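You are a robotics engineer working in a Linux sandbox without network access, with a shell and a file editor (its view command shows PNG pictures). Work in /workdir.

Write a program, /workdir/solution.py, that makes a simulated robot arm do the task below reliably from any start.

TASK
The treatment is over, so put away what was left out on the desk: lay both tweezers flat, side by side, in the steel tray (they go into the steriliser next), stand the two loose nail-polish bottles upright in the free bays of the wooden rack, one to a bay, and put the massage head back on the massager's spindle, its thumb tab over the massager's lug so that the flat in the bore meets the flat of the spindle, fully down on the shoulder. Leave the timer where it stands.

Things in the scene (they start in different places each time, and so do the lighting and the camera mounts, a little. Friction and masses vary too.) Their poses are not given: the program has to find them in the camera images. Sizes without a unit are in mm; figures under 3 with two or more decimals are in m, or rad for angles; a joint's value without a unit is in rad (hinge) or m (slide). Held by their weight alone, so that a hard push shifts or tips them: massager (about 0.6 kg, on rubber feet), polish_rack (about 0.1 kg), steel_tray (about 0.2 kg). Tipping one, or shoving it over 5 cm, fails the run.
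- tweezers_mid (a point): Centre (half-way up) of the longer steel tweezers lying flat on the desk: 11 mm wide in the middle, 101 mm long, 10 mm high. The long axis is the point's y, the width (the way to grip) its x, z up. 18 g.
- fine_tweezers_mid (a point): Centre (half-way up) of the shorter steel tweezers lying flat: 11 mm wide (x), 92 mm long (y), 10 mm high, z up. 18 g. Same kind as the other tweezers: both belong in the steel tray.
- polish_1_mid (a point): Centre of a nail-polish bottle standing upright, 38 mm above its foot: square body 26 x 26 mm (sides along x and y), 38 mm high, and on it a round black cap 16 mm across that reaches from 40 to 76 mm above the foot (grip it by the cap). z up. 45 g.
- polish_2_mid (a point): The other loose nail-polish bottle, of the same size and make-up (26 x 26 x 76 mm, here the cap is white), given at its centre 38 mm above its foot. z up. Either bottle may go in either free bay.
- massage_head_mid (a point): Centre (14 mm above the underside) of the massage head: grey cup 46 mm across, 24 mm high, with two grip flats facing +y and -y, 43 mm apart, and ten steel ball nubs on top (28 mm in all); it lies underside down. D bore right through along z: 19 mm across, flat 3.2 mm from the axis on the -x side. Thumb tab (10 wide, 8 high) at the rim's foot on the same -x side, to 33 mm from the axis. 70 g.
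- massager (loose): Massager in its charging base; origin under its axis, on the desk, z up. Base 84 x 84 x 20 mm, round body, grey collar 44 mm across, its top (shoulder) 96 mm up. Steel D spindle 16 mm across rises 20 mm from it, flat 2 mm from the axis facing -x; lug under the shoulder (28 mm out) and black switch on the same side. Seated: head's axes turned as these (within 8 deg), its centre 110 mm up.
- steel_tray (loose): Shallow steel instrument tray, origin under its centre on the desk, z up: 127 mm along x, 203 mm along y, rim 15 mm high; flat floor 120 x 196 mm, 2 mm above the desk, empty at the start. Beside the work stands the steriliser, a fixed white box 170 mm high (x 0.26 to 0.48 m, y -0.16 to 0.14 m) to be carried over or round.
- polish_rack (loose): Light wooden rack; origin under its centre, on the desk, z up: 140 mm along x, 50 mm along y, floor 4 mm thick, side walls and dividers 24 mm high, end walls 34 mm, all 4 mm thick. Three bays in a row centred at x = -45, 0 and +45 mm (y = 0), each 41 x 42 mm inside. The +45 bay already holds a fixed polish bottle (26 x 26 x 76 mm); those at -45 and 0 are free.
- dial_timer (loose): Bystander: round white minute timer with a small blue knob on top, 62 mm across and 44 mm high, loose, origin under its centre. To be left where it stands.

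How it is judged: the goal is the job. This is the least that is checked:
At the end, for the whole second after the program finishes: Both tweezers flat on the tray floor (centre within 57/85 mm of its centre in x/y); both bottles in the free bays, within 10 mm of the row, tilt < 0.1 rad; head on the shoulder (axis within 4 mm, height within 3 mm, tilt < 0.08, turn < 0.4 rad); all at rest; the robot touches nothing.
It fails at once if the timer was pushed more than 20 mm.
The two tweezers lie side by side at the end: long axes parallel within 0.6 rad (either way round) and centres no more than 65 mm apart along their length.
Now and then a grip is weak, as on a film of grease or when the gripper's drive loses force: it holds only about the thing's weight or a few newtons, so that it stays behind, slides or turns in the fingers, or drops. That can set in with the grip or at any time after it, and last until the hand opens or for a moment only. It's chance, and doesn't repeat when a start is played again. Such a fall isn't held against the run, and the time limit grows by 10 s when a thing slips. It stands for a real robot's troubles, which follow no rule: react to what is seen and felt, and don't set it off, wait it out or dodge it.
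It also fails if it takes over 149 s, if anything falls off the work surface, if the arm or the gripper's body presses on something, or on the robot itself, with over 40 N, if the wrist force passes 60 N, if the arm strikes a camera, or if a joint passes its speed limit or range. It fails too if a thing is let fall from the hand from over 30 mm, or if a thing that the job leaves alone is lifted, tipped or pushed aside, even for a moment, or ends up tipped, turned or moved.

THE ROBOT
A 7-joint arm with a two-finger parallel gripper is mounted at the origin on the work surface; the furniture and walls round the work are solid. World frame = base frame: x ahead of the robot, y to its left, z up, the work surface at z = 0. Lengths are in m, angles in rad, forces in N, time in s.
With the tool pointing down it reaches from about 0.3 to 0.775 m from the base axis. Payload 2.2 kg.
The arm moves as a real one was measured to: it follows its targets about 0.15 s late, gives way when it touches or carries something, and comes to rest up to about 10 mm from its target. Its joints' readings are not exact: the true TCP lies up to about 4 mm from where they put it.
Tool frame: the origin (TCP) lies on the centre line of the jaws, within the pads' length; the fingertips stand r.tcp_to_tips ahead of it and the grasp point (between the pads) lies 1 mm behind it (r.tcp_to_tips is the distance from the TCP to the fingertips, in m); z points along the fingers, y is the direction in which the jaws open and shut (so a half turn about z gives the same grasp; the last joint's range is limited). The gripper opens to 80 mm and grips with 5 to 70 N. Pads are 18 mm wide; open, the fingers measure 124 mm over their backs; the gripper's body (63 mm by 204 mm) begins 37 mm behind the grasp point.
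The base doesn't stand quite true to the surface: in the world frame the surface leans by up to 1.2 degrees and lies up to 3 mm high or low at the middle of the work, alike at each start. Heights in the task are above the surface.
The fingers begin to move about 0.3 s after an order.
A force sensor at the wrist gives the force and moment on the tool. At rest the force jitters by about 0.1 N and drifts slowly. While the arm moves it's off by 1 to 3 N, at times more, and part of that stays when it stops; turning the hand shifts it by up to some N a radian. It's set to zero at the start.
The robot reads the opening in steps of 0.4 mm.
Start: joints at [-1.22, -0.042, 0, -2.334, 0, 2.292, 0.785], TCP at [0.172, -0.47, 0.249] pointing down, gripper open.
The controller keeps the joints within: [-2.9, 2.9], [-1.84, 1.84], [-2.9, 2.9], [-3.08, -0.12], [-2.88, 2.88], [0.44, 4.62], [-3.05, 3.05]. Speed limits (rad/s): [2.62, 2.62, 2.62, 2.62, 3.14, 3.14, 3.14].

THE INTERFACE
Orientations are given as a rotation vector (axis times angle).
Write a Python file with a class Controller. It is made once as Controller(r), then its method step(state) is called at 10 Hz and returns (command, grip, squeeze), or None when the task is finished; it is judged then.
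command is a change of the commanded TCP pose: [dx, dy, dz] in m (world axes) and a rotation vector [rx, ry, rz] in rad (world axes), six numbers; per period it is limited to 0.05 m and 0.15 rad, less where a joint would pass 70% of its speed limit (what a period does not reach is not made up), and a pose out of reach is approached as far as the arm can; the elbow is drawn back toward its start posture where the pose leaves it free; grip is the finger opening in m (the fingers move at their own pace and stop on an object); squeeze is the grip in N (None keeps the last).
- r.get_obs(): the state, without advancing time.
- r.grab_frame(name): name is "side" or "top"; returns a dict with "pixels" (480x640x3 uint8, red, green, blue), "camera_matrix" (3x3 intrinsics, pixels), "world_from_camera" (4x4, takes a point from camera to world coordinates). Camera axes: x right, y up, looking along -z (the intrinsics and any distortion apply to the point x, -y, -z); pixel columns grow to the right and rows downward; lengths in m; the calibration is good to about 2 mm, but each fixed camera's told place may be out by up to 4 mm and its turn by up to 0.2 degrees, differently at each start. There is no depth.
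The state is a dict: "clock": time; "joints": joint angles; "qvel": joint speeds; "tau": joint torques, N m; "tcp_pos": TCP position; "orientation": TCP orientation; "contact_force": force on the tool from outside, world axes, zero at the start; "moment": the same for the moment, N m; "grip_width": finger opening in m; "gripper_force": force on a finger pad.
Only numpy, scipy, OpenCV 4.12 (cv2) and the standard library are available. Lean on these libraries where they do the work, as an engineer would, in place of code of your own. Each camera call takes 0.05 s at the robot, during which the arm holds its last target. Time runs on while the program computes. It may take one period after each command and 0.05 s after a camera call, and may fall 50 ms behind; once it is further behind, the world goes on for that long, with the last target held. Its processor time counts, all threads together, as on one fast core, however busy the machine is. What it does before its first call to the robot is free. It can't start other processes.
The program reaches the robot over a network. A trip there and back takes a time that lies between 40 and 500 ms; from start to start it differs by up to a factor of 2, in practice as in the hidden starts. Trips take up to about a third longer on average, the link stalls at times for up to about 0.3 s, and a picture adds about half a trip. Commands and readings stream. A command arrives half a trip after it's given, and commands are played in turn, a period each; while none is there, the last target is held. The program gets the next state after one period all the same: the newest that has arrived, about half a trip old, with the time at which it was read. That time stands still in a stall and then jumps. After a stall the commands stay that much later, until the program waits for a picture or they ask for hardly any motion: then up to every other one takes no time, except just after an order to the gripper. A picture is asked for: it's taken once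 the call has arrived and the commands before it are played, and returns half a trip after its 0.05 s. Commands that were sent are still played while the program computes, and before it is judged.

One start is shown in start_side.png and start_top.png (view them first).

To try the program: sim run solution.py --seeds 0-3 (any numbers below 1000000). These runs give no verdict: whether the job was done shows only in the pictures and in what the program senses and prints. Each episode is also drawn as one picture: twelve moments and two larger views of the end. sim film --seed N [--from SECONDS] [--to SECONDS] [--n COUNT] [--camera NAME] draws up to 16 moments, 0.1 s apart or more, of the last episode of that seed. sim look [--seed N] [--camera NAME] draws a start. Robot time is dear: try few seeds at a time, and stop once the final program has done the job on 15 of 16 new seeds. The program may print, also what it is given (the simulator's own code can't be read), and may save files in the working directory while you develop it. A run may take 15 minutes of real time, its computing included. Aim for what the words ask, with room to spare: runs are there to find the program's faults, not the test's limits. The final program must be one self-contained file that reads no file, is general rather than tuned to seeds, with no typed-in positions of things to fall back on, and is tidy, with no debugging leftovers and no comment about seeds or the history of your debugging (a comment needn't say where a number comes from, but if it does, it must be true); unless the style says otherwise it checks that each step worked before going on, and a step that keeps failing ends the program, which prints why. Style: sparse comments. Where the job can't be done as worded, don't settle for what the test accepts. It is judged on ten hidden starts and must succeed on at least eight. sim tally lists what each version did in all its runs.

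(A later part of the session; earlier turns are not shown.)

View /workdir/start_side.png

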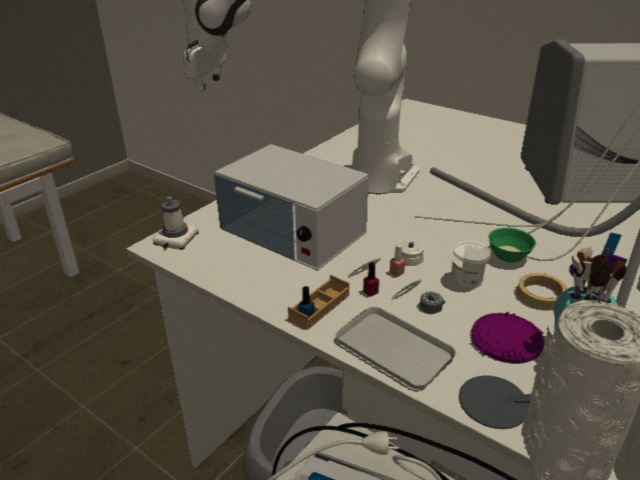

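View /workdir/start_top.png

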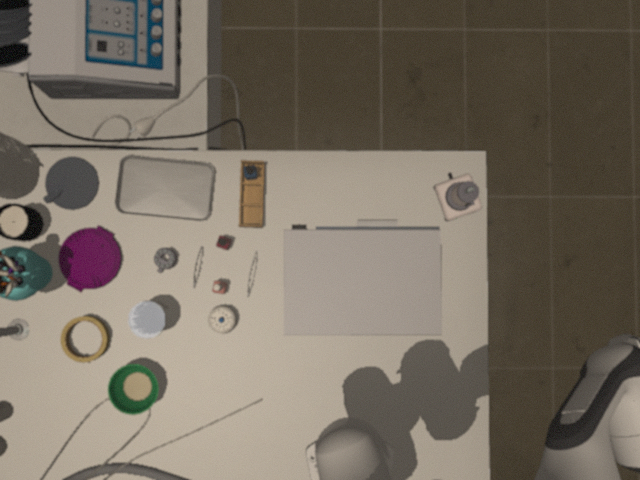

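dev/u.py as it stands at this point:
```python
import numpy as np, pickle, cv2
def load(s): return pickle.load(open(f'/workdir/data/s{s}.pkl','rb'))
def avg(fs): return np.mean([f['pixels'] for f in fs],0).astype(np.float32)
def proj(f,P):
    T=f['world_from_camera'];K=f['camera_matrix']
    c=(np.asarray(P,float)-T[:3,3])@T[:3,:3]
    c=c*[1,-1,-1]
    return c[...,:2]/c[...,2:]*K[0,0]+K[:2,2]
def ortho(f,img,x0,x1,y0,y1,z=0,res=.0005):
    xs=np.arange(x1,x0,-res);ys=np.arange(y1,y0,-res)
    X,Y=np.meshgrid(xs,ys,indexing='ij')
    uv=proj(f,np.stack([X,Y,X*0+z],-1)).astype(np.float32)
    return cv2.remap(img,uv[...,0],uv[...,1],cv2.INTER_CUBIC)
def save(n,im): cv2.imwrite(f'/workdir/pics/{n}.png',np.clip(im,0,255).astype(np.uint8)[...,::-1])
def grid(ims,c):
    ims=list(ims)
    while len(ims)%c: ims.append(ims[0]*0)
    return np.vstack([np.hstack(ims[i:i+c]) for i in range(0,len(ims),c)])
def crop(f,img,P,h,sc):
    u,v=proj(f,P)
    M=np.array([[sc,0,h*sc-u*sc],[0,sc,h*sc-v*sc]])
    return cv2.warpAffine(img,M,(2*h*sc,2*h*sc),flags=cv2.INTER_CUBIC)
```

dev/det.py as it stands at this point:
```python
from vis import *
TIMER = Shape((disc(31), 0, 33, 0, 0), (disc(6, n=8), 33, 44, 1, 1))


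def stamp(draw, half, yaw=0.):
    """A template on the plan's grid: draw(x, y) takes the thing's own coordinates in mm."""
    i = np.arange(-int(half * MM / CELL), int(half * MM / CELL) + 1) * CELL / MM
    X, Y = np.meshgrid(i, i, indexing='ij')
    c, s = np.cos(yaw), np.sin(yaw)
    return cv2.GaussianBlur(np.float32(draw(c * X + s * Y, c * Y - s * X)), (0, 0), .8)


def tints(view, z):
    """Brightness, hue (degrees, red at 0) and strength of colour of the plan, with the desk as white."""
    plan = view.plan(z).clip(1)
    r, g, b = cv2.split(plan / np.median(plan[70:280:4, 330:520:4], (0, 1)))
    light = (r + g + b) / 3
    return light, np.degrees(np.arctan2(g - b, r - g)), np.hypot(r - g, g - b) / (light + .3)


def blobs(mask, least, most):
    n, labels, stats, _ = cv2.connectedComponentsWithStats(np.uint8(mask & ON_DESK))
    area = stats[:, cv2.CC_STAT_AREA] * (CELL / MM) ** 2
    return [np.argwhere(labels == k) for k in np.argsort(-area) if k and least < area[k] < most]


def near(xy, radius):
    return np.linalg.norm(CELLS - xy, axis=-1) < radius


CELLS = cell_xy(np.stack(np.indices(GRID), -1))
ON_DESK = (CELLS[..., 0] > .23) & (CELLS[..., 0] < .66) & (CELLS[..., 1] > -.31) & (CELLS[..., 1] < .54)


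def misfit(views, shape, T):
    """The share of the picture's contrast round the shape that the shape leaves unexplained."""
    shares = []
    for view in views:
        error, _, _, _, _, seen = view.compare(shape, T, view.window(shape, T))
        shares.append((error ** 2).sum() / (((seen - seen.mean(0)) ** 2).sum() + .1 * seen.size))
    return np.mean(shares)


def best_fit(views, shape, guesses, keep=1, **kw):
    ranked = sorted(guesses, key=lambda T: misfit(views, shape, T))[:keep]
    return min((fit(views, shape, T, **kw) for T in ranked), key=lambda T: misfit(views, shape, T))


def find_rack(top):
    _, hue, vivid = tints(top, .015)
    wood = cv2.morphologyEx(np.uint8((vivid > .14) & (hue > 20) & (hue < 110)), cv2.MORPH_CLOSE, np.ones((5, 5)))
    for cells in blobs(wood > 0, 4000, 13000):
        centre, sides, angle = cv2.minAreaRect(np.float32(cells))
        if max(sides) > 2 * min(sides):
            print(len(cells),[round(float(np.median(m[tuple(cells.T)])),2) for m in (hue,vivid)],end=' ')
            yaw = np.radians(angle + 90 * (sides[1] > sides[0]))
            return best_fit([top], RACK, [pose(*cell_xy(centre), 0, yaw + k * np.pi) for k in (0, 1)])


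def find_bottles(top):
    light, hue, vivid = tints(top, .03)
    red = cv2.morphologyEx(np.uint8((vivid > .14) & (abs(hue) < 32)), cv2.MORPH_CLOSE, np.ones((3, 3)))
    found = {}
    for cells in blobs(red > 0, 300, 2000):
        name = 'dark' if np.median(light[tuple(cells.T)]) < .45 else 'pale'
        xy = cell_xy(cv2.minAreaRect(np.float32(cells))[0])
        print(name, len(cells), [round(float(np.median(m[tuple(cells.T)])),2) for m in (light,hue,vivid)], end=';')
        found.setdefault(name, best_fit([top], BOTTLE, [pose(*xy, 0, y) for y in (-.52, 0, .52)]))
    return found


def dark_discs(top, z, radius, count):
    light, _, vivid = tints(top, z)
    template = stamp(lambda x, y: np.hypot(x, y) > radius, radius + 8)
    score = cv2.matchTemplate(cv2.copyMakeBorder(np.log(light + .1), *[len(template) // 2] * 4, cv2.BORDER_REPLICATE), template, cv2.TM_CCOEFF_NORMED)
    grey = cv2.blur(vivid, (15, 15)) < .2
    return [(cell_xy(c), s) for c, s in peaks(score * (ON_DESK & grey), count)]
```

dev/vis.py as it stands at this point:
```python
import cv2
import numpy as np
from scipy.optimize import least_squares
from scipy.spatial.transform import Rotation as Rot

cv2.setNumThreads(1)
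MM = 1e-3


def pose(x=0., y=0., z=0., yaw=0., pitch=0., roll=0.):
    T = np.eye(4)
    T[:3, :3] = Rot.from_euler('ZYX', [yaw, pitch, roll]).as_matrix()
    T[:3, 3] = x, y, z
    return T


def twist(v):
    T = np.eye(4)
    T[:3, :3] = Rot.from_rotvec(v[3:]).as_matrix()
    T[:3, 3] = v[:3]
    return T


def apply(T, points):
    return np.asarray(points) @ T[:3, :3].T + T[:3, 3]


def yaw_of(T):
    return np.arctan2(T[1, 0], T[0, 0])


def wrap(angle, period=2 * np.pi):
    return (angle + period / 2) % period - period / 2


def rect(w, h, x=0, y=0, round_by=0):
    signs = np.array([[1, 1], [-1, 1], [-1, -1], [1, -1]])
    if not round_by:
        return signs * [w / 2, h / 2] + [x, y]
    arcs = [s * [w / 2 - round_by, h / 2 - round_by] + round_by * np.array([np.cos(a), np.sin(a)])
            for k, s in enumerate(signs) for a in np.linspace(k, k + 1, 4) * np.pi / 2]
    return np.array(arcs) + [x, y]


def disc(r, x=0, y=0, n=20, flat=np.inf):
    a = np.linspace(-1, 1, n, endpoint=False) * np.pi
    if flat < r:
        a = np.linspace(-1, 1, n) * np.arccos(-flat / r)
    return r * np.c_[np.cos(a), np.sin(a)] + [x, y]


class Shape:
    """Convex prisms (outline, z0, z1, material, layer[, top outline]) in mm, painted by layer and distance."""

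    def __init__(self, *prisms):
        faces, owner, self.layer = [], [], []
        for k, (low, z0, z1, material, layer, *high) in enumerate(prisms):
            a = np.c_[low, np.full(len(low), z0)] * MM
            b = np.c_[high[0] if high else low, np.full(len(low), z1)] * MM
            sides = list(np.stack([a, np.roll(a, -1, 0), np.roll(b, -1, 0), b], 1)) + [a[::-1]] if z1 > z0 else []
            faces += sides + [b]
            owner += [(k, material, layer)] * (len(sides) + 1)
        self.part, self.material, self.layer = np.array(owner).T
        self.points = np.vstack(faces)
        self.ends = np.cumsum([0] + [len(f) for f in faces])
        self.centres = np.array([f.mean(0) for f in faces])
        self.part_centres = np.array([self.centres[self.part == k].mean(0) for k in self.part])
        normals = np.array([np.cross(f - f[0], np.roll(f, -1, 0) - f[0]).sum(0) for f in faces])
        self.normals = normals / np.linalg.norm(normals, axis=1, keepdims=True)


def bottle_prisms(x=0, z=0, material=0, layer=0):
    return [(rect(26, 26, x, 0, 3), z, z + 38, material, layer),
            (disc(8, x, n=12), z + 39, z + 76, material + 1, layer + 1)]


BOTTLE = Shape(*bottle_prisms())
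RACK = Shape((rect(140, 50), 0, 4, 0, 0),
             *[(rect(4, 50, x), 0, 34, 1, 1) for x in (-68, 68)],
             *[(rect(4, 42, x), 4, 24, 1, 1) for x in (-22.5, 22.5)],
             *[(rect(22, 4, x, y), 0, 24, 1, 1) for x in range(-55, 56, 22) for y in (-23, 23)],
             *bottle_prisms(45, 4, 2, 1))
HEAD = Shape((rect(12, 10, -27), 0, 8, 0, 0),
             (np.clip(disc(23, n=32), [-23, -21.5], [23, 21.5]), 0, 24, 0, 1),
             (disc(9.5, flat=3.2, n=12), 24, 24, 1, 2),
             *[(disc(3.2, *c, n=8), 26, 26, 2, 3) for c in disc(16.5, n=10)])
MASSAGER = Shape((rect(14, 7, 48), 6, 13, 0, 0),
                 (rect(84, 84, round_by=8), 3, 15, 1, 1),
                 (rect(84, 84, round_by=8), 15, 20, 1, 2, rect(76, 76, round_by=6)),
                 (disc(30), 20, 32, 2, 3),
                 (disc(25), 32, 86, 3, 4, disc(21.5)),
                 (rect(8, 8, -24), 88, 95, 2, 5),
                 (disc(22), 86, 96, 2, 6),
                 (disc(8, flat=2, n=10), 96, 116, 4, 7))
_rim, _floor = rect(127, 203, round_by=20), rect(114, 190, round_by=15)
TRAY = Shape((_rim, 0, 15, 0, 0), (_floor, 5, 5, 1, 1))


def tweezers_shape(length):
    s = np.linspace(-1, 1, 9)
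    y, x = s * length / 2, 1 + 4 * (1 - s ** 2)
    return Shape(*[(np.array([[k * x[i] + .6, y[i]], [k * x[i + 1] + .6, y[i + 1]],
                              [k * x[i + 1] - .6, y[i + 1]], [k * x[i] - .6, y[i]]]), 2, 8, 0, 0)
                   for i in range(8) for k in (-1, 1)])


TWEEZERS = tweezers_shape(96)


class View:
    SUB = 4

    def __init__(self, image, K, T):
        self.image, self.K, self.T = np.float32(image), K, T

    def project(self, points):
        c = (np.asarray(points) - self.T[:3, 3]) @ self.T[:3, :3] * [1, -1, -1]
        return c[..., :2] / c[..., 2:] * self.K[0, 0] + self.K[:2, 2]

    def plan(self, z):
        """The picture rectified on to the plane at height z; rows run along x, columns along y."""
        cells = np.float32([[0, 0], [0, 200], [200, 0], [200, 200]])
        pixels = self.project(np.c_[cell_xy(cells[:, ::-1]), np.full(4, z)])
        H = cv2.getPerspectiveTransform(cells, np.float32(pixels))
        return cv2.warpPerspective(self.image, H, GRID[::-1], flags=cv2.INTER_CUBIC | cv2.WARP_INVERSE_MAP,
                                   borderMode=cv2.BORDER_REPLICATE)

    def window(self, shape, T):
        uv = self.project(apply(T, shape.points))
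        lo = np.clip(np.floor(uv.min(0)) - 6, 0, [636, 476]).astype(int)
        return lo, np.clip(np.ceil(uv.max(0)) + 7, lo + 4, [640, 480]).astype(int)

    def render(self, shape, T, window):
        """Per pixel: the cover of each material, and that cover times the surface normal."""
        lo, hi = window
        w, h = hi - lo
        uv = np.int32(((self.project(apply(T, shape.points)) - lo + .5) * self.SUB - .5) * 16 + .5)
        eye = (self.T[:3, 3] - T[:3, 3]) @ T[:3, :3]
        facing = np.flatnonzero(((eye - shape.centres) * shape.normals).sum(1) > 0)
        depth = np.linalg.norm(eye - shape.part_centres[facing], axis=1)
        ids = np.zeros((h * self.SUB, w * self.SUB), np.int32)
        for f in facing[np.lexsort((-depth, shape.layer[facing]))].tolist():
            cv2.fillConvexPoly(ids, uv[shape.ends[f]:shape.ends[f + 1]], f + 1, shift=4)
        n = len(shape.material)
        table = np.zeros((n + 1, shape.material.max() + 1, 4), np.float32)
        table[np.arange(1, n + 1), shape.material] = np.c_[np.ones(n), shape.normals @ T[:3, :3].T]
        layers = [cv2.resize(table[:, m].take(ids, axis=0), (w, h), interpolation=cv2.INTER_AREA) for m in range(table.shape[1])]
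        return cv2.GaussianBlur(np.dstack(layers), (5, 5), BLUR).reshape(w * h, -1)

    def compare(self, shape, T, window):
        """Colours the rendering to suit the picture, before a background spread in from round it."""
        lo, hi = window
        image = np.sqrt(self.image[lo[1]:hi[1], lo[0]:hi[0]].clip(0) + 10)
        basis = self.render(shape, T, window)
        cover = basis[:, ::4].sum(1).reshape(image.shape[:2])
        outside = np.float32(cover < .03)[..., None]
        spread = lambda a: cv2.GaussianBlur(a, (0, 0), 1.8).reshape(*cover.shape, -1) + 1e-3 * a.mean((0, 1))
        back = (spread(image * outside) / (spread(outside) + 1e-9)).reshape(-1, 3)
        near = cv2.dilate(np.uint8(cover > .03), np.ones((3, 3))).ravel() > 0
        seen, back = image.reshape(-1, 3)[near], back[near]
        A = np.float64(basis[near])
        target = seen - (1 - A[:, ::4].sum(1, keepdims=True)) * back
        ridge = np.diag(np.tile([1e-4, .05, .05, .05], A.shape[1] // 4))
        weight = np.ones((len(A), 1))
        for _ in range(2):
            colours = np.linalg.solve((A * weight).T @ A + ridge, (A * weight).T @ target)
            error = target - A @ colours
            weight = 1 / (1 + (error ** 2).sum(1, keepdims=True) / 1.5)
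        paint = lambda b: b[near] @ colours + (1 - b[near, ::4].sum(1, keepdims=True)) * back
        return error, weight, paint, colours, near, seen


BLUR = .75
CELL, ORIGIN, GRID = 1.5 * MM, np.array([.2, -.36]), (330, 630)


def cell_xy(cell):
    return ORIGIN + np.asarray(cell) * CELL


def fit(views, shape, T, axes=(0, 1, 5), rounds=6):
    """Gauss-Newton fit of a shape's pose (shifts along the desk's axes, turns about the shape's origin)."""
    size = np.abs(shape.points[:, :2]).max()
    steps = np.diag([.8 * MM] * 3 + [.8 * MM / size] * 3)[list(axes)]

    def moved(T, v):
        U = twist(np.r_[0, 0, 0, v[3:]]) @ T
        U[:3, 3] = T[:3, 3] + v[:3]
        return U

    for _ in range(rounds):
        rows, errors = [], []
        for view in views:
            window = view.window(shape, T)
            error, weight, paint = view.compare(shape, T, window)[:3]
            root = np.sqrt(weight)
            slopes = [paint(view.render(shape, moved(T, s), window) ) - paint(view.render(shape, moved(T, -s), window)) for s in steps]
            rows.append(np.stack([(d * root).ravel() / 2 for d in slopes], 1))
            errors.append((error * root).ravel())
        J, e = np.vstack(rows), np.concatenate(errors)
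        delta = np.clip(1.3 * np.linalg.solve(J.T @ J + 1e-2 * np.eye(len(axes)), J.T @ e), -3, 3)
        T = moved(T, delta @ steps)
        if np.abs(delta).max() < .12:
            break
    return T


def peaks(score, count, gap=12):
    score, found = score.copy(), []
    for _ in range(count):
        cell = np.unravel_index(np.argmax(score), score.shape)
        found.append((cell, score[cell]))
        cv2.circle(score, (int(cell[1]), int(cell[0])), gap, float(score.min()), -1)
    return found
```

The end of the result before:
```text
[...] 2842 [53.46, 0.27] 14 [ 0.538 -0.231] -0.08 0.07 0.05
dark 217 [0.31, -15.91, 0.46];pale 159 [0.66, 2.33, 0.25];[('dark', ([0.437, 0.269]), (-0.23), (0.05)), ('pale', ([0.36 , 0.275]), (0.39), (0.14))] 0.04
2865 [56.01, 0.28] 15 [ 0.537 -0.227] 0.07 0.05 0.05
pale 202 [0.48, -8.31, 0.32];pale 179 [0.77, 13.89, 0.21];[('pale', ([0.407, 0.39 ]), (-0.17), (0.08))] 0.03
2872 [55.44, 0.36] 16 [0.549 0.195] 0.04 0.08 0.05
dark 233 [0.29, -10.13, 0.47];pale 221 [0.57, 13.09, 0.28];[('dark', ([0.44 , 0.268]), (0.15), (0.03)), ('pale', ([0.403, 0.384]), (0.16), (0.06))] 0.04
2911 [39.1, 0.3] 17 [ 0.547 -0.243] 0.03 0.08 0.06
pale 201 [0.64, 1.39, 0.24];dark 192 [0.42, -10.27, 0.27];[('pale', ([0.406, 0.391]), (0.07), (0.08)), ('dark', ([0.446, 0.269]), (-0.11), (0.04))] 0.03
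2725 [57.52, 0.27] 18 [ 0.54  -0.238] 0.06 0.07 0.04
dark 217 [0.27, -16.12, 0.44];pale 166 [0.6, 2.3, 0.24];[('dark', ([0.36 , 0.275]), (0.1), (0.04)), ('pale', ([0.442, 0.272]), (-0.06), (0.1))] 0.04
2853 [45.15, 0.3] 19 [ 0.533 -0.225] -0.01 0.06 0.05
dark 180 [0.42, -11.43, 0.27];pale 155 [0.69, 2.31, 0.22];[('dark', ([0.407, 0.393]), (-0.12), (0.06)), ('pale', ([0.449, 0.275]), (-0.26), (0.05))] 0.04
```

```bash
cd /workdir/dev; python3 - <<'E'
s=open('det.py').read()
import re
s=re.sub(r" *print\(.*\n","",s)
s=s.replace("(hue > 20) & (hue < 110)","(hue > 25) & (hue < 110)")
a=s.index('def find_bottles');b=s.index('def dark_discs')
s=s[:a]+'''def red_spots(top, z):
    _, hue, vivid = tints(top, z)
    red = cv2.morphologyEx(np.uint8((vivid > .14) & (hue > -70) & (hue < 28)), cv2.MORPH_CLOSE, np.ones((3, 3)))
    return [cell_xy(cv2.minAreaRect(np.float32(cells))[0]) for cells in blobs(red > 0, 200, 1800)
            if -22 < np.median(hue[tuple(cells.T)]) < 24]


def find_bottles(top):
    return [best_fit([top], BOTTLE, [pose(*xy, 0, y) for y in (-.52, 0, .52)]) for xy in red_spots(top, .03)]


'''+s[b:]
s+='''

def correlate(image, template, method=cv2.TM_CCOEFF_NORMED):
    pad = len(template) // 2
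    return cv2.matchTemplate(cv2.copyMakeBorder(np.float32(image), *[pad] * 4, cv2.BORDER_REPLICATE), template, method)


def ridges(view, z, width):
    """Thin dark lines in the plan."""
    light = cv2.GaussianBlur(np.log(view.plan(z).clip(0).mean(2) + 8), (0, 0), .6)
    return cv2.morphologyEx(light, cv2.MORPH_BLACKHAT, cv2.getStructuringElement(cv2.MORPH_ELLIPSE, (width, width)))


def turned(views, shape, T, count):
    return best_fit(views, shape, [T @ pose(yaw=a) for a in np.arange(count) * 2 * np.pi / count], keep=2)


def find_massager(top):
    guesses = [pose(*xy, 0, a) for xy, _ in dark_discs(top, .05, 30, 3) for a in np.arange(4) * np.pi / 8]
    T = best_fit([top], MASSAGER, guesses, keep=2, rounds=4)
    return best_fit([top], MASSAGER, [T @ pose(yaw=k * np.pi / 2) for k in range(4)])


def find_head(top, massager):
    spots = [xy for xy, _ in dark_discs(top, .02, 23, 3) if np.linalg.norm(xy - massager[:2, 3]) > .05]
    T = best_fit([top], HEAD, [pose(*xy) for xy in spots], axes=(0, 1))
    return turned([top], HEAD, T, 20)


def find_tray(top):
    def rim(x, y):
        u, v = abs(x) - 44, abs(y) - 82
        return abs(np.hypot(u.clip(0), v.clip(0)) + np.maximum(u, v).clip(None, 0) - 17) < 3.5
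    lines = cv2.resize(ridges(top, .008, 9).clip(0, .25), None, fx=.5, fy=.5, interpolation=cv2.INTER_AREA)
    found = []
    for yaw in np.arange(24) * np.pi / 24:
        template = cv2.resize(stamp(rim, 124, yaw), (83, 83), interpolation=cv2.INTER_AREA)
        (cell, score), = peaks(correlate(lines, template, cv2.TM_CCOEFF) * ON_DESK[::2, ::2], 1)
        found.append((score, *cell_xy(2 * np.array(cell) + .5), 0, wrap(yaw, np.pi)))
    return fit([top], TRAY, pose(*max(found)[1:]), rounds=8)


def find_timer(top):
    _, hue, vivid = tints(top, .04)
    spots = blobs((vivid > .12) & (hue < -100), 30, 250)
    return best_fit([top], TIMER, [pose(*cell_xy(c.mean(0))) for c in spots], axes=(0, 1))


def tweezers_scores(view, free):
    lines = ridges(view, .005, 11).clip(0, .15)
    def draw(x, y):
        inside = (abs(y) < 48) & (abs(x) < 2.5 + 4.5 * (1 - (y / 48) ** 2))
        border = (abs(y) < 60) & (abs(x) < 16) & ~inside
        return inside / inside.sum() - 1.5 * border / border.sum()
    return np.array([cv2.filter2D(lines, -1, stamp(draw, 62, yaw)) for yaw in YAWS]) * free


YAWS = np.arange(-16, 16) * np.pi / 32
'''
open('det.py','w').write(s)
E
cat > t2.py <<'E'
from u import load,avg,save,grid
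from det import *
import time,pickle
np.set_printoptions(precision=3,suppress=True,linewidth=200)
def show(v,shape,T,S=190):
    w=v.window(shape,T);e,wt,paint,col,near,seen=v.compare(shape,T,w);lo,hi=w
    im=v.image[lo[1]:hi[1],lo[0]:hi[0]];m=im.reshape(-1,3).copy();m[near]=(seen-e)**2-10
    k=220/np.percentile(im,90)
    return np.hstack([cv2.resize(a*k,(S,S),interpolation=cv2.INTER_CUBIC) for a in (im,m.reshape(im.shape))])
if __name__=='__main__':
  res={};ims=[]
  for s in range(20):
    d=load(s);top,side=[View(avg(d[n]),d[n][0]['camera_matrix'],d[n][0]['world_from_camera']) for n in ('top','side')]
    t=time.time();M=find_massager(top);t1=time.time();H=find_head(top,M);t2=time.time();Tr=find_tray(top);t3=time.time();Ti=find_timer(top);t4=time.time()
    sc=tweezers_scores(top,ON_DESK);t5=time.time()
    tw=[(*cell_xy(c).round(3).tolist(),round(float(YAWS[sc[:,c[0],c[1]].argmax()]),2),round(float(v),3)) for c,v in peaks(sc.max(0),5,25)]
    res[s]=dict(M=M,H=H,Tr=Tr,Ti=Ti,B=find_bottles(top),R=find_rack(top))
    print(s,*[np.r_[T[:2,3],yaw_of(T),misfit([top],sh,T)] for T,sh in ((M,MASSAGER),(H,HEAD),(Tr,TRAY),(Ti,TIMER))],np.diff([t,t1,t2,t3,t4,t5]),len(res[s]['B']));print('    ',tw)
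    if s in (0,2,5,6,9,11,13,17): ims+=[show(top,sh,T) for T,sh in ((M,MASSAGER),(H,HEAD),(Tr,TRAY),(Ti,TIMER),(res[s]['B'][1],BOTTLE))]
  save('a',grid(ims,5));pickle.dump(res,open('res.pkl','wb'))
E
OMP_NUM_THREADS=1 python3 t2.py
```

View /workdir/pics/a.png

```text
0 [ 0.544 -0.231  0.2    0.048] [0.353 0.271 0.069 0.156] [ 0.559  0.393 -0.121  0.099] [0.286 0.255 0.    0.257] [0.171 0.076 0.082 0.021 0.265] 2
     [(0.479, 0.027, 0.0, 0.095), (0.394, 0.327, 1.37, 0.095), (0.56, 0.494, 1.47, 0.094), (0.479, -0.15, 0.0, 0.09), (0.558, 0.296, 1.47, 0.089)]
1 [ 0.539 -0.238  3.073  0.138] [0.349 0.274 0.464 0.089] [0.551 0.425 0.108 0.102] [0.282 0.278 0.    0.236] [0.166 0.073 0.084 0.019 0.257] 2
     [(0.473, -0.142, 0.0, 0.096), (0.532, 0.522, -1.47, 0.092), (0.473, 0.033, 0.0, 0.089), (0.616, 0.389, 0.1, 0.088), (0.544, -0.199, 1.47, 0.087)]
2 [0.396 0.378 0.014 0.191] [0.602 0.207 0.315 0.274] [ 0.552  0.395 -0.099  0.207] [0.288 0.26  0.    0.16 ] [0.164 0.058 0.099 0.023 0.236] 2
     [(0.396, 0.327, -1.57, 0.101), (0.532, 0.297, 1.47, 0.094), (0.481, 0.03, 0.0, 0.093), (0.551, 0.495, 1.47, 0.091), (0.61, 0.357, -0.1, 0.089)]
3 [ 0.553 -0.247  2.416  0.22 ] [0.407 0.386 0.399 0.159] [0.545 0.388 0.021 0.171] [0.281 0.262 0.    0.226] [0.18  0.075 0.081 0.024 0.242] 2
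     [(0.476, 0.026, 0.0, 0.097), (0.476, -0.15, 0.0, 0.097), (0.536, 0.488, -1.57, 0.092), (0.646, 0.366, 0.0, 0.089), (0.392, 0.328, 1.47, 0.086)]
4 [ 0.553 -0.235 -0.255  0.049] [ 0.396  0.391 -0.018  0.162] [ 0.558  0.402 -0.104  0.099] [0.283 0.262 0.    0.132] [0.171 0.074 0.095 0.02  0.241] 2
     [(0.558, 0.503, 1.47, 0.094), (0.47, -0.144, 0.0, 0.093), (0.47, 0.03, 0.0, 0.091), (0.616, 0.365, -0.1, 0.09), (0.539, 0.308, 1.47, 0.088)]
5 [ 0.54   0.203 -0.373  0.057] [0.451 0.267 0.195 0.122] [ 0.559  0.414 -0.053  0.128] [0.282 0.271 0.    0.191] [0.148 0.08  0.104 0.019 0.232] 2
     [(0.478, 0.027, 0.0, 0.093), (0.578, 0.512, 1.47, 0.09), (0.617, 0.365, -0.1, 0.087), (0.478, -0.136, 0.0, 0.086), (0.479, -0.058, 0.0, 0.086)]
6 [0.559 0.206 1.433 0.1  ] [0.447 0.264 0.28  0.134] [ 0.555  0.395 -0.028  0.07 ] [0.284 0.274 0.    0.15 ] [0.157 0.073 0.083 0.022 0.237] 2
     [(0.546, 0.495, -1.57, 0.09), (0.616, 0.366, 0.0, 0.089), (0.479, 0.027, 0.0, 0.087), (0.494, 0.393, 0.0, 0.087), (0.617, 0.446, 0.0, 0.087)]
7 [ 0.557 -0.237 -1.311  0.058] [ 0.447  0.269 -0.466  0.086] [ 0.557  0.419 -0.066  0.088] [0.283 0.257 0.    0.155] [0.168 0.075 0.094 0.02  0.229] 2
     [(0.478, -0.148, 0.0, 0.092), (0.554, 0.519, 1.47, 0.091), (0.476, 0.027, 0.0, 0.09), (0.396, 0.332, 1.47, 0.089), (0.478, -0.103, 0.0, 0.087)]
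8 [0.35  0.267 0.403 0.256] [ 0.568 -0.242 -1.273  0.295] [0.549 0.421 0.067 0.1  ] [0.28  0.257 0.    0.161] [0.164 0.069 0.096 0.022 0.233] 2
     [(0.478, -0.148, 0.0, 0.094), (0.532, 0.519, -1.47, 0.093), (0.478, 0.026, 0.0, 0.093), (0.545, 0.322, -1.47, 0.089), (0.479, -0.06, 0.0, 0.088)]
9 [ 0.554  0.212 -3.109  0.262] [ 0.569 -0.241 -2.483  0.283] [0.566 0.395 0.066 0.09 ] [0.288 0.25  0.    0.237] [0.167 0.079 0.094 0.022 0.238] 2
     [(0.4, 0.328, 1.47, 0.095), (0.503, 0.432, 0.1, 0.09), (0.509, 0.34, 0.1, 0.089), (0.485, -0.096, 0.0, 0.088), (0.624, 0.448, 0.1, 0.088)]
10 [0.588 0.198 1.545 0.27 ] [0.408 0.388 0.001 0.121] [ 0.563  0.393 -0.085  0.172] [0.283 0.253 0.    0.29 ] [0.133 0.065 0.097 0.022 0.238] 2
     [(0.528, -0.189, -1.28, 0.092), (0.563, 0.492, 1.47, 0.091), (0.478, 0.032, 0.0, 0.089), (0.478, -0.096, 0.0, 0.086), (0.618, 0.34, -0.1, 0.083)]
11 [0.535 0.209 1.254 0.155] [ 0.391  0.387 -0.155  0.218] [ 0.539  0.401 -0.116  0.185] [0.278 0.25  0.    0.209] [0.177 0.082 0.119 0.024 0.231] 2
     [(0.382, 0.328, -1.37, 0.093), (0.473, -0.148, 0.0, 0.092), (0.473, 0.027, 0.0, 0.091), (0.594, 0.354, -0.1, 0.09), (0.599, 0.392, -0.1, 0.089)]
12 [ 0.559 -0.229  2.661  0.146] [ 0.453  0.274 -0.458  0.136] [ 0.549  0.422 -0.082  0.15 ] [0.282 0.272 0.    0.148] [0.186 0.076 0.111 0.021 0.244] 2
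     [(0.55, 0.522, 1.47, 0.094), (0.476, -0.142, 0.0, 0.091), (0.478, 0.03, 0.0, 0.091), (0.569, -0.19, 1.28, 0.09), (0.606, 0.374, -0.1, 0.089)]
13 [ 0.45   0.265 -0.852  0.232] [0.592 0.217 1.844 0.27 ] [ 0.563  0.417 -0.059  0.157] [0.286 0.249 0.    0.239] [0.202 0.084 0.099 0.024 0.234] 2
     [(0.478, 0.03, 0.0, 0.092), (0.383, 0.333, 1.47, 0.091), (0.478, -0.147, 0.0, 0.091), (0.582, 0.515, 1.47, 0.089), (0.526, -0.214, -0.39, 0.087)]
14 [ 0.55   0.21  -2.959  0.114] [0.394 0.399 0.174 0.157] [0.558 0.402 0.088 0.154] [0.28  0.273 0.    0.336] [0.176 0.084 0.101 0.022 0.238] 2
     [(0.54, 0.5, -1.47, 0.093), (0.478, 0.033, 0.0, 0.091), (0.478, -0.139, 0.0, 0.091), (0.392, 0.339, 1.47, 0.084), (0.62, 0.381, 0.1, 0.083)]
15 [0.55  0.203 1.45  0.155] [ 0.586 -0.226 -1.533  0.273] [ 0.556  0.418 -0.109  0.09 ] [0.282 0.254 0.    0.146] [0.174 0.072 0.075 0.022 0.229] 2
     [(0.557, 0.518, 1.47, 0.093), (0.611, 0.365, -0.1, 0.091), (0.478, -0.141, 0.0, 0.09), (0.618, 0.432, -0.1, 0.087), (0.479, -0.031, 0.0, 0.085)]
16 [ 0.515 -0.236  1.862  0.08 ] [ 0.351  0.267 -0.344  0.132] [ 0.552  0.396 -0.036  0.071] [0.28  0.272 0.    0.173] [0.158 0.075 0.082 0.02  0.242] 2
     [(0.503, -0.198, -1.28, 0.091), (0.476, 0.026, 0.0, 0.089), (0.545, 0.495, -1.57, 0.089), (0.478, -0.037, 0.0, 0.088), (0.612, 0.366, 0.0, 0.087)]
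17 [0.54  0.205 0.092 0.076] [0.352 0.271 0.42  0.099] [ 0.557  0.39  -0.032  0.089] [0.281 0.268 0.    0.265] [0.192 0.073 0.09  0.022 0.238] 2
     [(0.472, 0.03, 0.0, 0.092), (0.55, 0.489, -1.57, 0.089), (0.473, -0.057, 0.0, 0.089), (0.472, -0.147, 0.0, 0.087), (0.617, 0.363, 0.0, 0.086)]
18 [0.56  0.21  0.068 0.064] [0.406 0.392 0.416 0.159] [ 0.552  0.414 -0.101  0.164] [0.285 0.269 0.    0.201] [0.19  0.075 0.099 0.022 0.248] 2
     [(0.481, 0.033, 0.0, 0.096), (0.554, 0.513, 1.47, 0.094), (0.395, 0.334, 1.47, 0.089), (0.533, 0.32, 1.47, 0.088), (0.481, -0.141, 0.0, 0.087)]
19 [0.547 0.213 0.042 0.033] [0.352 0.277 0.281 0.107] [ 0.553  0.424 -0.106  0.176] [0.285 0.272 0.    0.177] [0.171 0.056 0.084 0.026 0.23 ] 2
     [(0.554, 0.524, 1.47, 0.094), (0.479, 0.035, 0.0, 0.089), (0.481, -0.136, 0.0, 0.088), (0.608, 0.375, -0.1, 0.085), (0.481, -0.073, 0.0, 0.085)]
```

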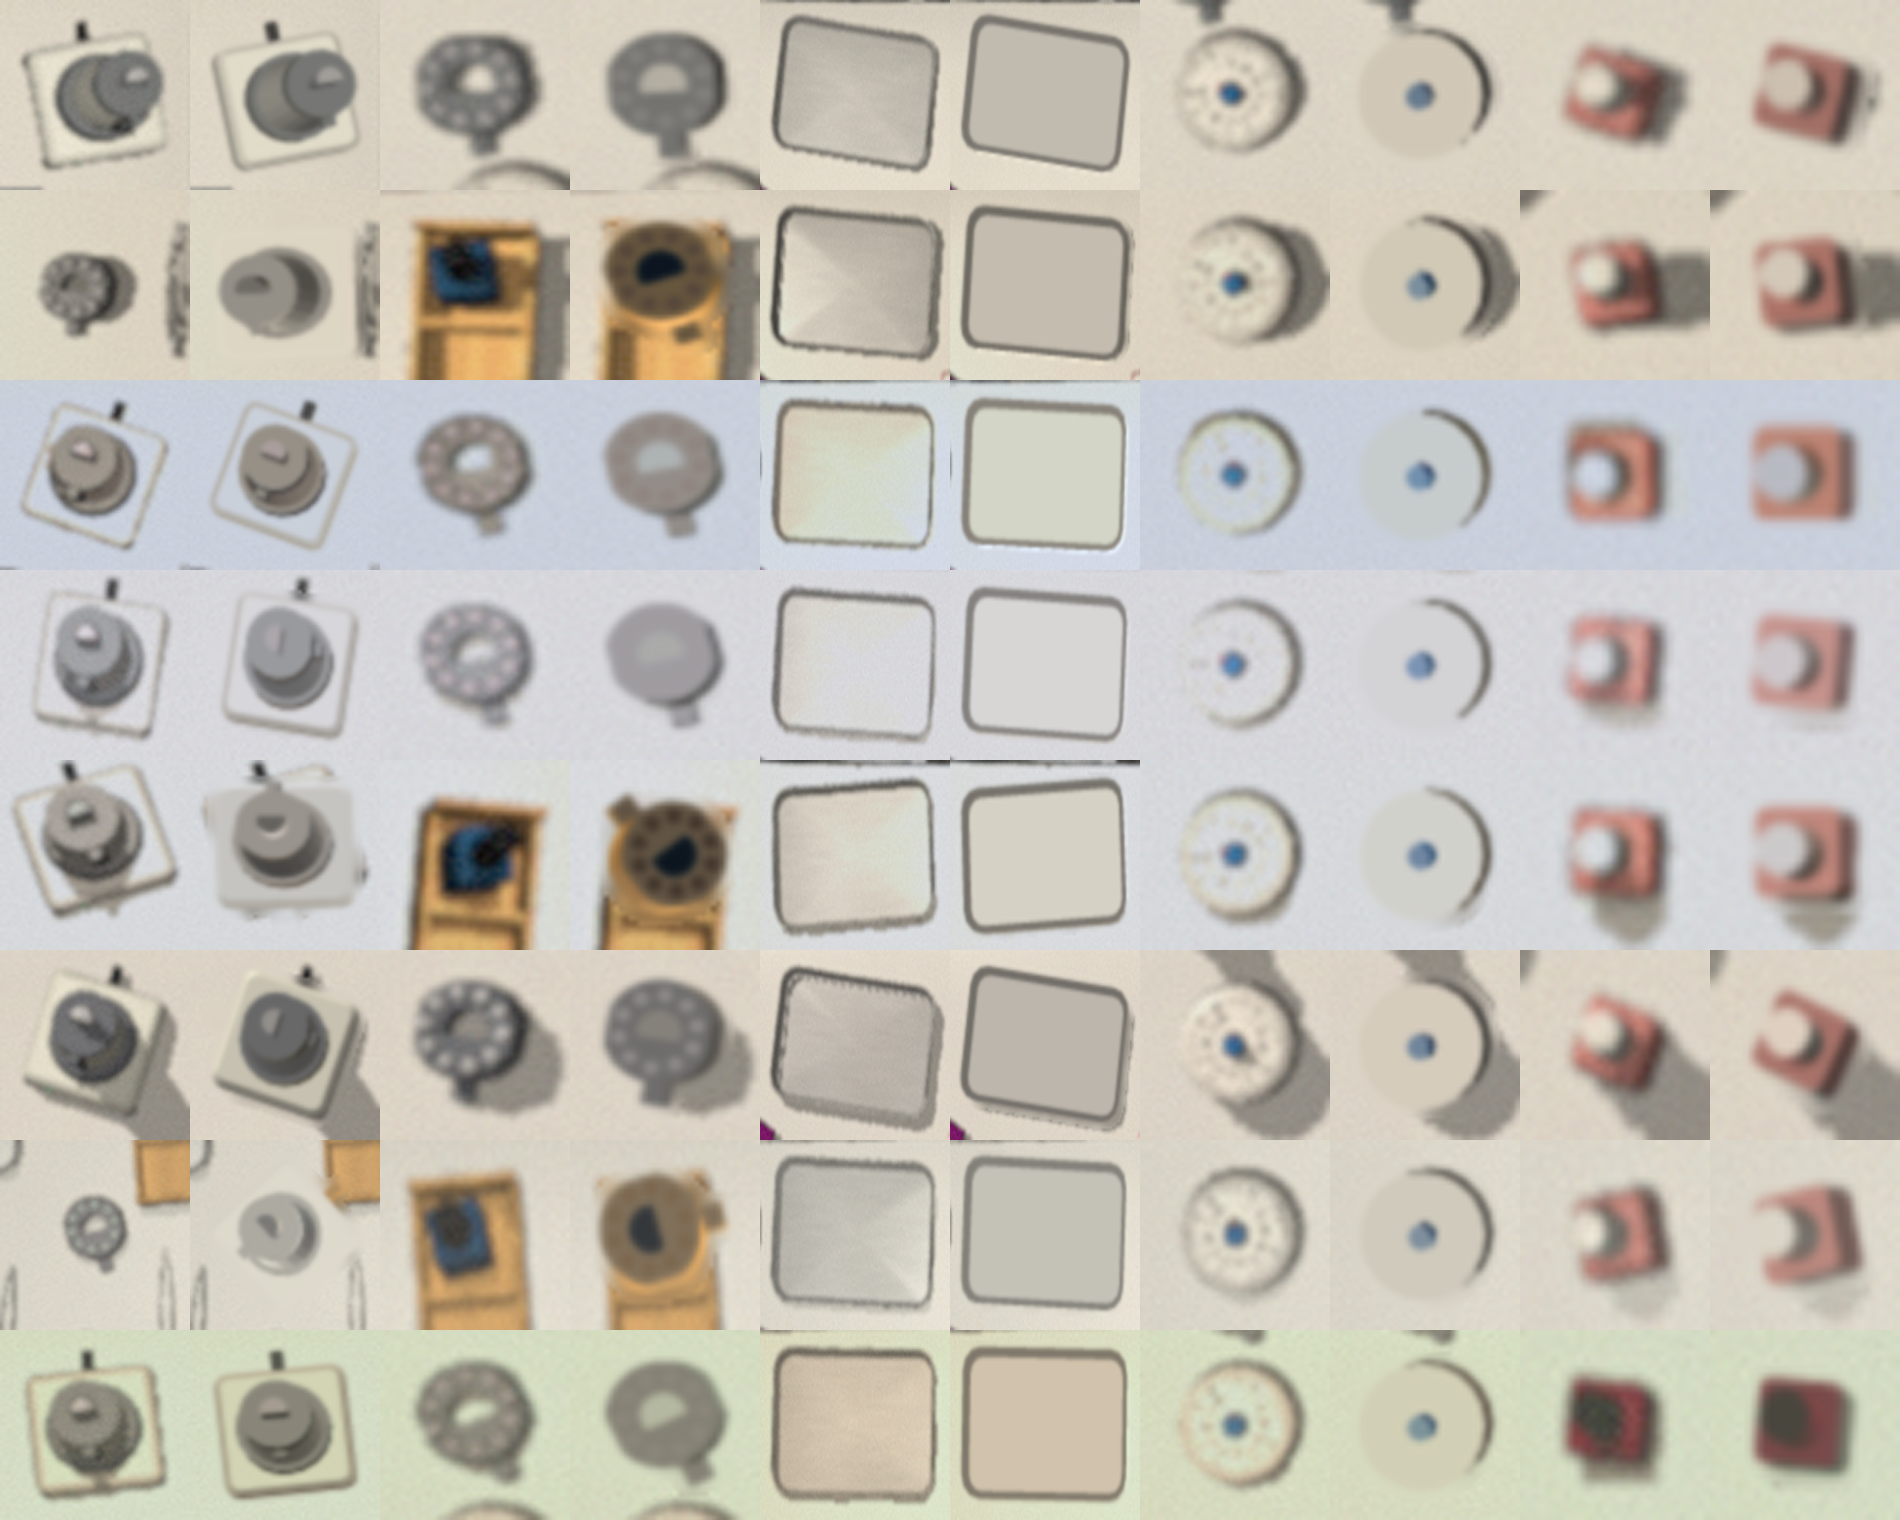

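```bash
cd /workdir/dev; python3 - <<'E'
s=open('vis.py').read()
a=s.index('HEAD = Shape');b=s.index('MASSAGER =')
s=s[:a]+'''def head_shape(nub_ring=17, nub=3.2, phase=0., z=26):
    rim = np.clip(disc(23, n=20), [-23, -21.5], [23, 21.5])
    bore = np.clip(disc(9.5, n=20), [-3.2, -10], 10)
    wedges = [np.array([bore[i - 1], rim[i - 1], rim[i], bore[i]]) for i in range(20)]
    return Shape((disc(9.5, flat=3.2, n=8), 0, 0, 1, 0), (rect(11, 10, -27.5), 0, 8, 0, 1),
                 *[(w, 0, 24, 0, 1) for w in wedges],
                 *[(disc(nub, nub_ring * np.cos(a), nub_ring * np.sin(a), n=8), z, z, 2, 2) for a in np.arange(10) * np.pi / 5 + phase])


HEAD = head_shape()
'''+s[b:]
s=s.replace("def plan(self, z):","def plan(self, z, image=None):").replace("warpPerspective(self.image,","warpPerspective(self.image if image is None else image,")
open('vis.py','w').write(s)
s=open('det.py').read()
a=s.index('def find_massager');b=s.index('def find_tray')
s=s[:a]+'''def find_massager(top, taken):
    specks = cv2.GaussianBlur(ridges(top, .01, 7), (0, 0), 1.5)
    angles = np.arange(90) * np.pi / 45
    found = []
    for xy, score in dark_discs(top, .04, 30, 3, ~taken):
        ring = (xy + .049 * np.c_[np.cos(angles), np.sin(angles)] - ORIGIN) / CELL
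        plug = map_coordinates(specks, ring.T, order=1) - .5 * map_coordinates(specks, ring.T, order=1).mean()
        found.append((score + min(plug.max(), .4), *xy, 0, angles[plug.argmax()]))
    print(np.round(found,2)[:,0],end=' ')
    return fit([top], MASSAGER, pose(*max(found)[1:]), rounds=8)


def find_head(top, taken):
    (xy, _), = dark_discs(top, .02, 23, 1, ~taken)
    T = fit([top], HEAD, pose(*xy), axes=(0, 1), rounds=4)
    return turned([top], HEAD, T, 30)


'''+s[b:]
s=s.replace("radius, count):","radius, count, where):").replace("(ON_DESK & grey)","(ON_DESK & where)").replace("    grey = cv2.blur(vivid, (15, 15)) < .2\n","")
s=s.replace("from vis import *","from vis import *\nfrom scipy.ndimage import map_coordinates\nBOX=Shape((rect(240,304,380,-10),0,172,0,0))")
a=s.index('def ridges');b=s.index('def turned')
s=s[:a]+'''def ridges(view, z, width, hidden=()):
    """Thin dark lines in the plan, leaving out the (shape, pose) pairs in hidden."""
    light = cv2.GaussianBlur(np.log(view.image.clip(0).mean(2) + 8), (0, 0), .5)
    lines = cv2.morphologyEx(light, cv2.MORPH_BLACKHAT, cv2.getStructuringElement(cv2.MORPH_ELLIPSE, (width, width)))
    for shape, T in hidden:
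        hull = cv2.convexHull(np.int32(view.project(apply(T, shape.points)) + .5))
        cv2.fillConvexPoly(lines, hull, 0)
        cv2.polylines(lines, [hull], True, 0, 4)
    return view.plan(z, lines)


'''+s[b:]
s=s.replace("ridges(top, .008, 9)","ridges(top, .008, 7)").replace("def tweezers_scores(view, free):","def tweezers_scores(view, hidden, free):").replace("ridges(view, .005, 11)","ridges(view, .005, 9, hidden)")
open('det.py','w').write(s)
s=open('t2.py').read()
s=s.replace("t=time.time();M=find_massager(top)","Rk=find_rack(top);B=find_bottles(top);tk=near(Rk[:2,3],.08)|near(B[0][:2,3],.03)|near(B[1][:2,3],.03);t=time.time();M=find_massager(top,tk)").replace("find_head(top,M)","find_head(top,tk|near(M[:2,3],.06))")
s=s.replace("sc=tweezers_scores(top,ON_DESK)","hid=[(BOX,np.eye(4)),(RACK,Rk),(MASSAGER,M),(HEAD,H),(TRAY,Tr),(TIMER,Ti),(BOTTLE,B[0]),(BOTTLE,B[1])];sc=tweezers_scores(top,hid,ON_DESK)").replace("peaks(sc.max(0),5,25)","peaks(sc.max(0),4,25)")
open('t2.py','w').write(s)
E
OMP_NUM_THREADS=1 python3 t2.py
```

```text
[1.22 1.01 0.69] 0 [ 0.544 -0.231  0.192  0.048] [0.353 0.271 0.085 0.094] [ 0.559  0.393 -0.121  0.099] [0.286 0.255 0.    0.257] [0.087 0.095 0.082 0.02  0.262] 2
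     [(0.394, 0.327, 1.37, 0.095), (0.65, 0.371, 0.0, 0.081), (0.65, 0.412, 0.0, 0.077), (0.383, 0.212, -1.47, 0.076)]
[1.21 0.94 0.54] 1 [ 0.539 -0.238 -0.066  0.123] [0.349 0.275 0.488 0.061] [0.551 0.425 0.108 0.102] [0.282 0.278 0.    0.236] [0.083 0.095 0.098 0.019 0.25 ] 2
     [(0.644, 0.374, 0.0, 0.08), (0.386, 0.33, 1.37, 0.079), (0.644, 0.417, 0.0, 0.078), (0.394, 0.213, -1.47, 0.078)]
[1.01 1.11 1.08] 2 [ 0.532 -0.235 -0.356  0.104] [ 0.399  0.378 -0.471  0.221] [ 0.552  0.395 -0.099  0.207] [0.288 0.26  0.    0.16 ] [0.098 0.089 0.102 0.022 0.218] 2
     [(0.396, 0.327, -1.57, 0.108), (0.392, 0.207, -1.37, 0.093), (0.65, 0.371, 0.0, 0.081), (0.65, 0.41, 0.0, 0.074)]
[1.18 0.83 0.54] 3 [ 0.553 -0.247 -0.264  0.077] [0.407 0.386 0.391 0.058] [0.545 0.388 0.021 0.171] [0.281 0.262 0.    0.226] [0.054 0.082 0.077 0.022 0.221] 2
     [(0.646, 0.366, 0.0, 0.09), (0.392, 0.328, 1.47, 0.089), (0.39, 0.209, 1.37, 0.08), (0.646, 0.405, 0.0, 0.075)]
[1.23 0.73 0.68] 4 [ 0.553 -0.235 -0.257  0.049] [ 0.396  0.391 -0.024  0.063] [ 0.558  0.402 -0.104  0.099] [0.283 0.262 0.    0.132] [0.078 0.091 0.088 0.018 0.215] 2
     [(0.396, 0.326, -1.47, 0.09), (0.643, 0.368, 0.0, 0.083), (0.643, 0.407, 0.0, 0.075), (0.643, 0.446, 0.0, 0.067)]
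[1.25 0.85 0.58] 5 [ 0.54   0.203 -0.374  0.058] [0.452 0.267 0.189 0.041] [ 0.559  0.414 -0.053  0.128] [0.282 0.271 0.    0.191] [0.048 0.083 0.096 0.019 0.221] 2
     [(0.388, 0.332, -1.57, 0.084), (0.401, 0.213, -1.57, 0.07), (0.646, 0.369, 0.0, 0.07), (0.646, 0.418, 0.0, 0.067)]
[1.22 0.75 0.6 ] 6 [ 0.56   0.206 -0.14   0.066] [0.447 0.264 0.261 0.067] [ 0.555  0.395 -0.028  0.07 ] [0.284 0.274 0.    0.15 ] [0.06  0.076 0.077 0.021 0.232] 2
     [(0.383, 0.332, -1.47, 0.086), (0.647, 0.368, 0.0, 0.076), (0.647, 0.407, 0.0, 0.065), (0.402, 0.21, 1.37, 0.064)]
[1.26 0.79 0.57] 7 [ 0.557 -0.237  0.268  0.038] [ 0.448  0.27  -0.448  0.039] [ 0.557  0.419 -0.066  0.088] [0.283 0.257 0.    0.155] [0.082 0.089 0.09  0.019 0.241] 2
     [(0.396, 0.332, 1.47, 0.092), (0.649, 0.371, 0.0, 0.083), (0.649, 0.423, 0.0, 0.073), (0.39, 0.21, -1.37, 0.07)]
[1.17 0.97 0.62] 8 [ 0.556  0.202 -0.109  0.101] [ 0.35   0.268 -0.476  0.095] [0.549 0.421 0.067 0.1  ] [0.28  0.257 0.    0.161] [0.062 0.081 0.096 0.022 0.225] 2
     [(0.392, 0.33, -1.37, 0.086), (0.382, 0.212, 1.47, 0.078), (0.646, 0.371, 0.0, 0.069), (0.646, 0.41, 0.0, 0.063)]
[0.8  1.04 0.98] 9 [0.558 0.212 0.329 0.133] [0.402 0.391 0.391 0.077] [0.566 0.395 0.066 0.09 ] [0.288 0.25  0.    0.237] [0.089 0.087 0.089 0.021 0.226] 2
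     [(0.4, 0.328, 1.47, 0.101), (0.398, 0.215, 1.47, 0.079), (0.652, 0.372, 0.0, 0.063), (0.652, 0.416, 0.0, 0.062)]
[1.22 0.76 0.55] 10 [ 0.536 -0.228  0.289  0.087] [0.408 0.389 0.016 0.044] [ 0.563  0.393 -0.085  0.172] [0.283 0.253 0.    0.29 ] [0.073 0.096 0.09  0.021 0.226] 2
     [(0.396, 0.327, 1.47, 0.086), (0.647, 0.371, 0.0, 0.081), (0.647, 0.417, 0.0, 0.079), (0.396, 0.215, 1.47, 0.069)]
[1.21 0.92 0.74] 11 [ 0.535  0.209 -0.294  0.139] [ 0.391  0.387 -0.152  0.194] [ 0.539  0.401 -0.116  0.185] [0.278 0.25  0.    0.209] [0.092 0.098 0.112 0.023 0.228] 2
     [(0.382, 0.328, -1.37, 0.102), (0.64, 0.369, 0.0, 0.071), (0.294, 0.386, -0.69, 0.068), (0.64, 0.408, 0.0, 0.066)]
[1.23 0.72 0.57] 12 [ 0.559 -0.229 -0.31   0.046] [ 0.454  0.275 -0.443  0.068] [ 0.549  0.422 -0.082  0.15 ] [0.282 0.272 0.    0.148] [0.065 0.09  0.099 0.019 0.222] 2
     [(0.4, 0.328, -1.47, 0.086), (0.647, 0.369, 0.0, 0.08), (0.384, 0.212, -1.57, 0.077), (0.647, 0.42, 0.0, 0.07)]
[1.23 0.88 0.56] 13 [ 0.562 -0.23  -0.391  0.053] [0.456 0.265 0.245 0.046] [ 0.563  0.417 -0.059  0.157] [0.286 0.249 0.    0.239] [0.058 0.084 0.092 0.023 0.235] 2
     [(0.383, 0.333, 1.47, 0.098), (0.649, 0.368, 0.0, 0.084), (0.388, 0.213, -1.57, 0.079), (0.649, 0.407, 0.0, 0.079)]
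[1.22 0.86 0.57] 14 [0.55  0.21  0.176 0.106] [0.394 0.4   0.188 0.118] [0.558 0.402 0.088 0.154] [0.28  0.273 0.    0.336] [0.065 0.099 0.095 0.021 0.238] 2
     [(0.392, 0.339, 1.47, 0.088), (0.394, 0.215, -1.57, 0.077), (0.643, 0.372, 0.0, 0.074), (0.643, 0.411, 0.0, 0.066)]
[1.19 0.73 0.57] 15 [ 0.55   0.203 -0.128  0.114] [0.449 0.272 0.276 0.088] [ 0.556  0.418 -0.109  0.09 ] [0.282 0.254 0.    0.146] [0.055 0.091 0.072 0.021 0.221] 2
     [(0.383, 0.332, 1.47, 0.087), (0.4, 0.209, -1.57, 0.078), (0.644, 0.371, 0.0, 0.06), (0.644, 0.41, 0.0, 0.057)]
[1.22 1.04 0.56] 16 [ 0.515 -0.236  0.292  0.064] [ 0.351  0.268 -0.337  0.093] [ 0.552  0.396 -0.036  0.071] [0.28  0.272 0.    0.173] [0.08  0.088 0.079 0.02  0.228] 2
     [(0.378, 0.324, -1.37, 0.091), (0.644, 0.366, 0.0, 0.068), (0.392, 0.21, -1.47, 0.067), (0.644, 0.405, 0.0, 0.064)]
[1.24 0.98 0.83] 17 [0.54  0.205 0.09  0.076] [0.352 0.272 0.439 0.066] [ 0.557  0.39  -0.032  0.089] [0.281 0.268 0.    0.265] [0.055 0.089 0.082 0.022 0.234] 2
     [(0.389, 0.324, 1.47, 0.087), (0.643, 0.371, 0.0, 0.083), (0.643, 0.41, 0.0, 0.074), (0.643, 0.454, 0.0, 0.069)]
[1.27 0.88 0.61] 18 [0.56  0.21  0.057 0.064] [0.406 0.393 0.414 0.056] [ 0.552  0.414 -0.101  0.164] [0.285 0.269 0.    0.201] [0.066 0.105 0.102 0.025 0.253] 2
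     [(0.395, 0.334, 1.47, 0.092), (0.4, 0.216, -1.47, 0.082), (0.646, 0.372, 0.0, 0.069), (0.646, 0.424, 0.0, 0.064)]
[1.33 0.95 0.54] 19 [0.547 0.213 0.032 0.031] [0.352 0.278 0.31  0.069] [ 0.553  0.424 -0.106  0.176] [0.285 0.272 0.    0.177] [0.061 0.106 0.1   0.032 0.257] 2
     [(0.389, 0.336, -1.57, 0.083), (0.395, 0.216, 1.37, 0.08), (0.647, 0.375, 0.0, 0.077), (0.647, 0.414, 0.0, 0.071)]
```

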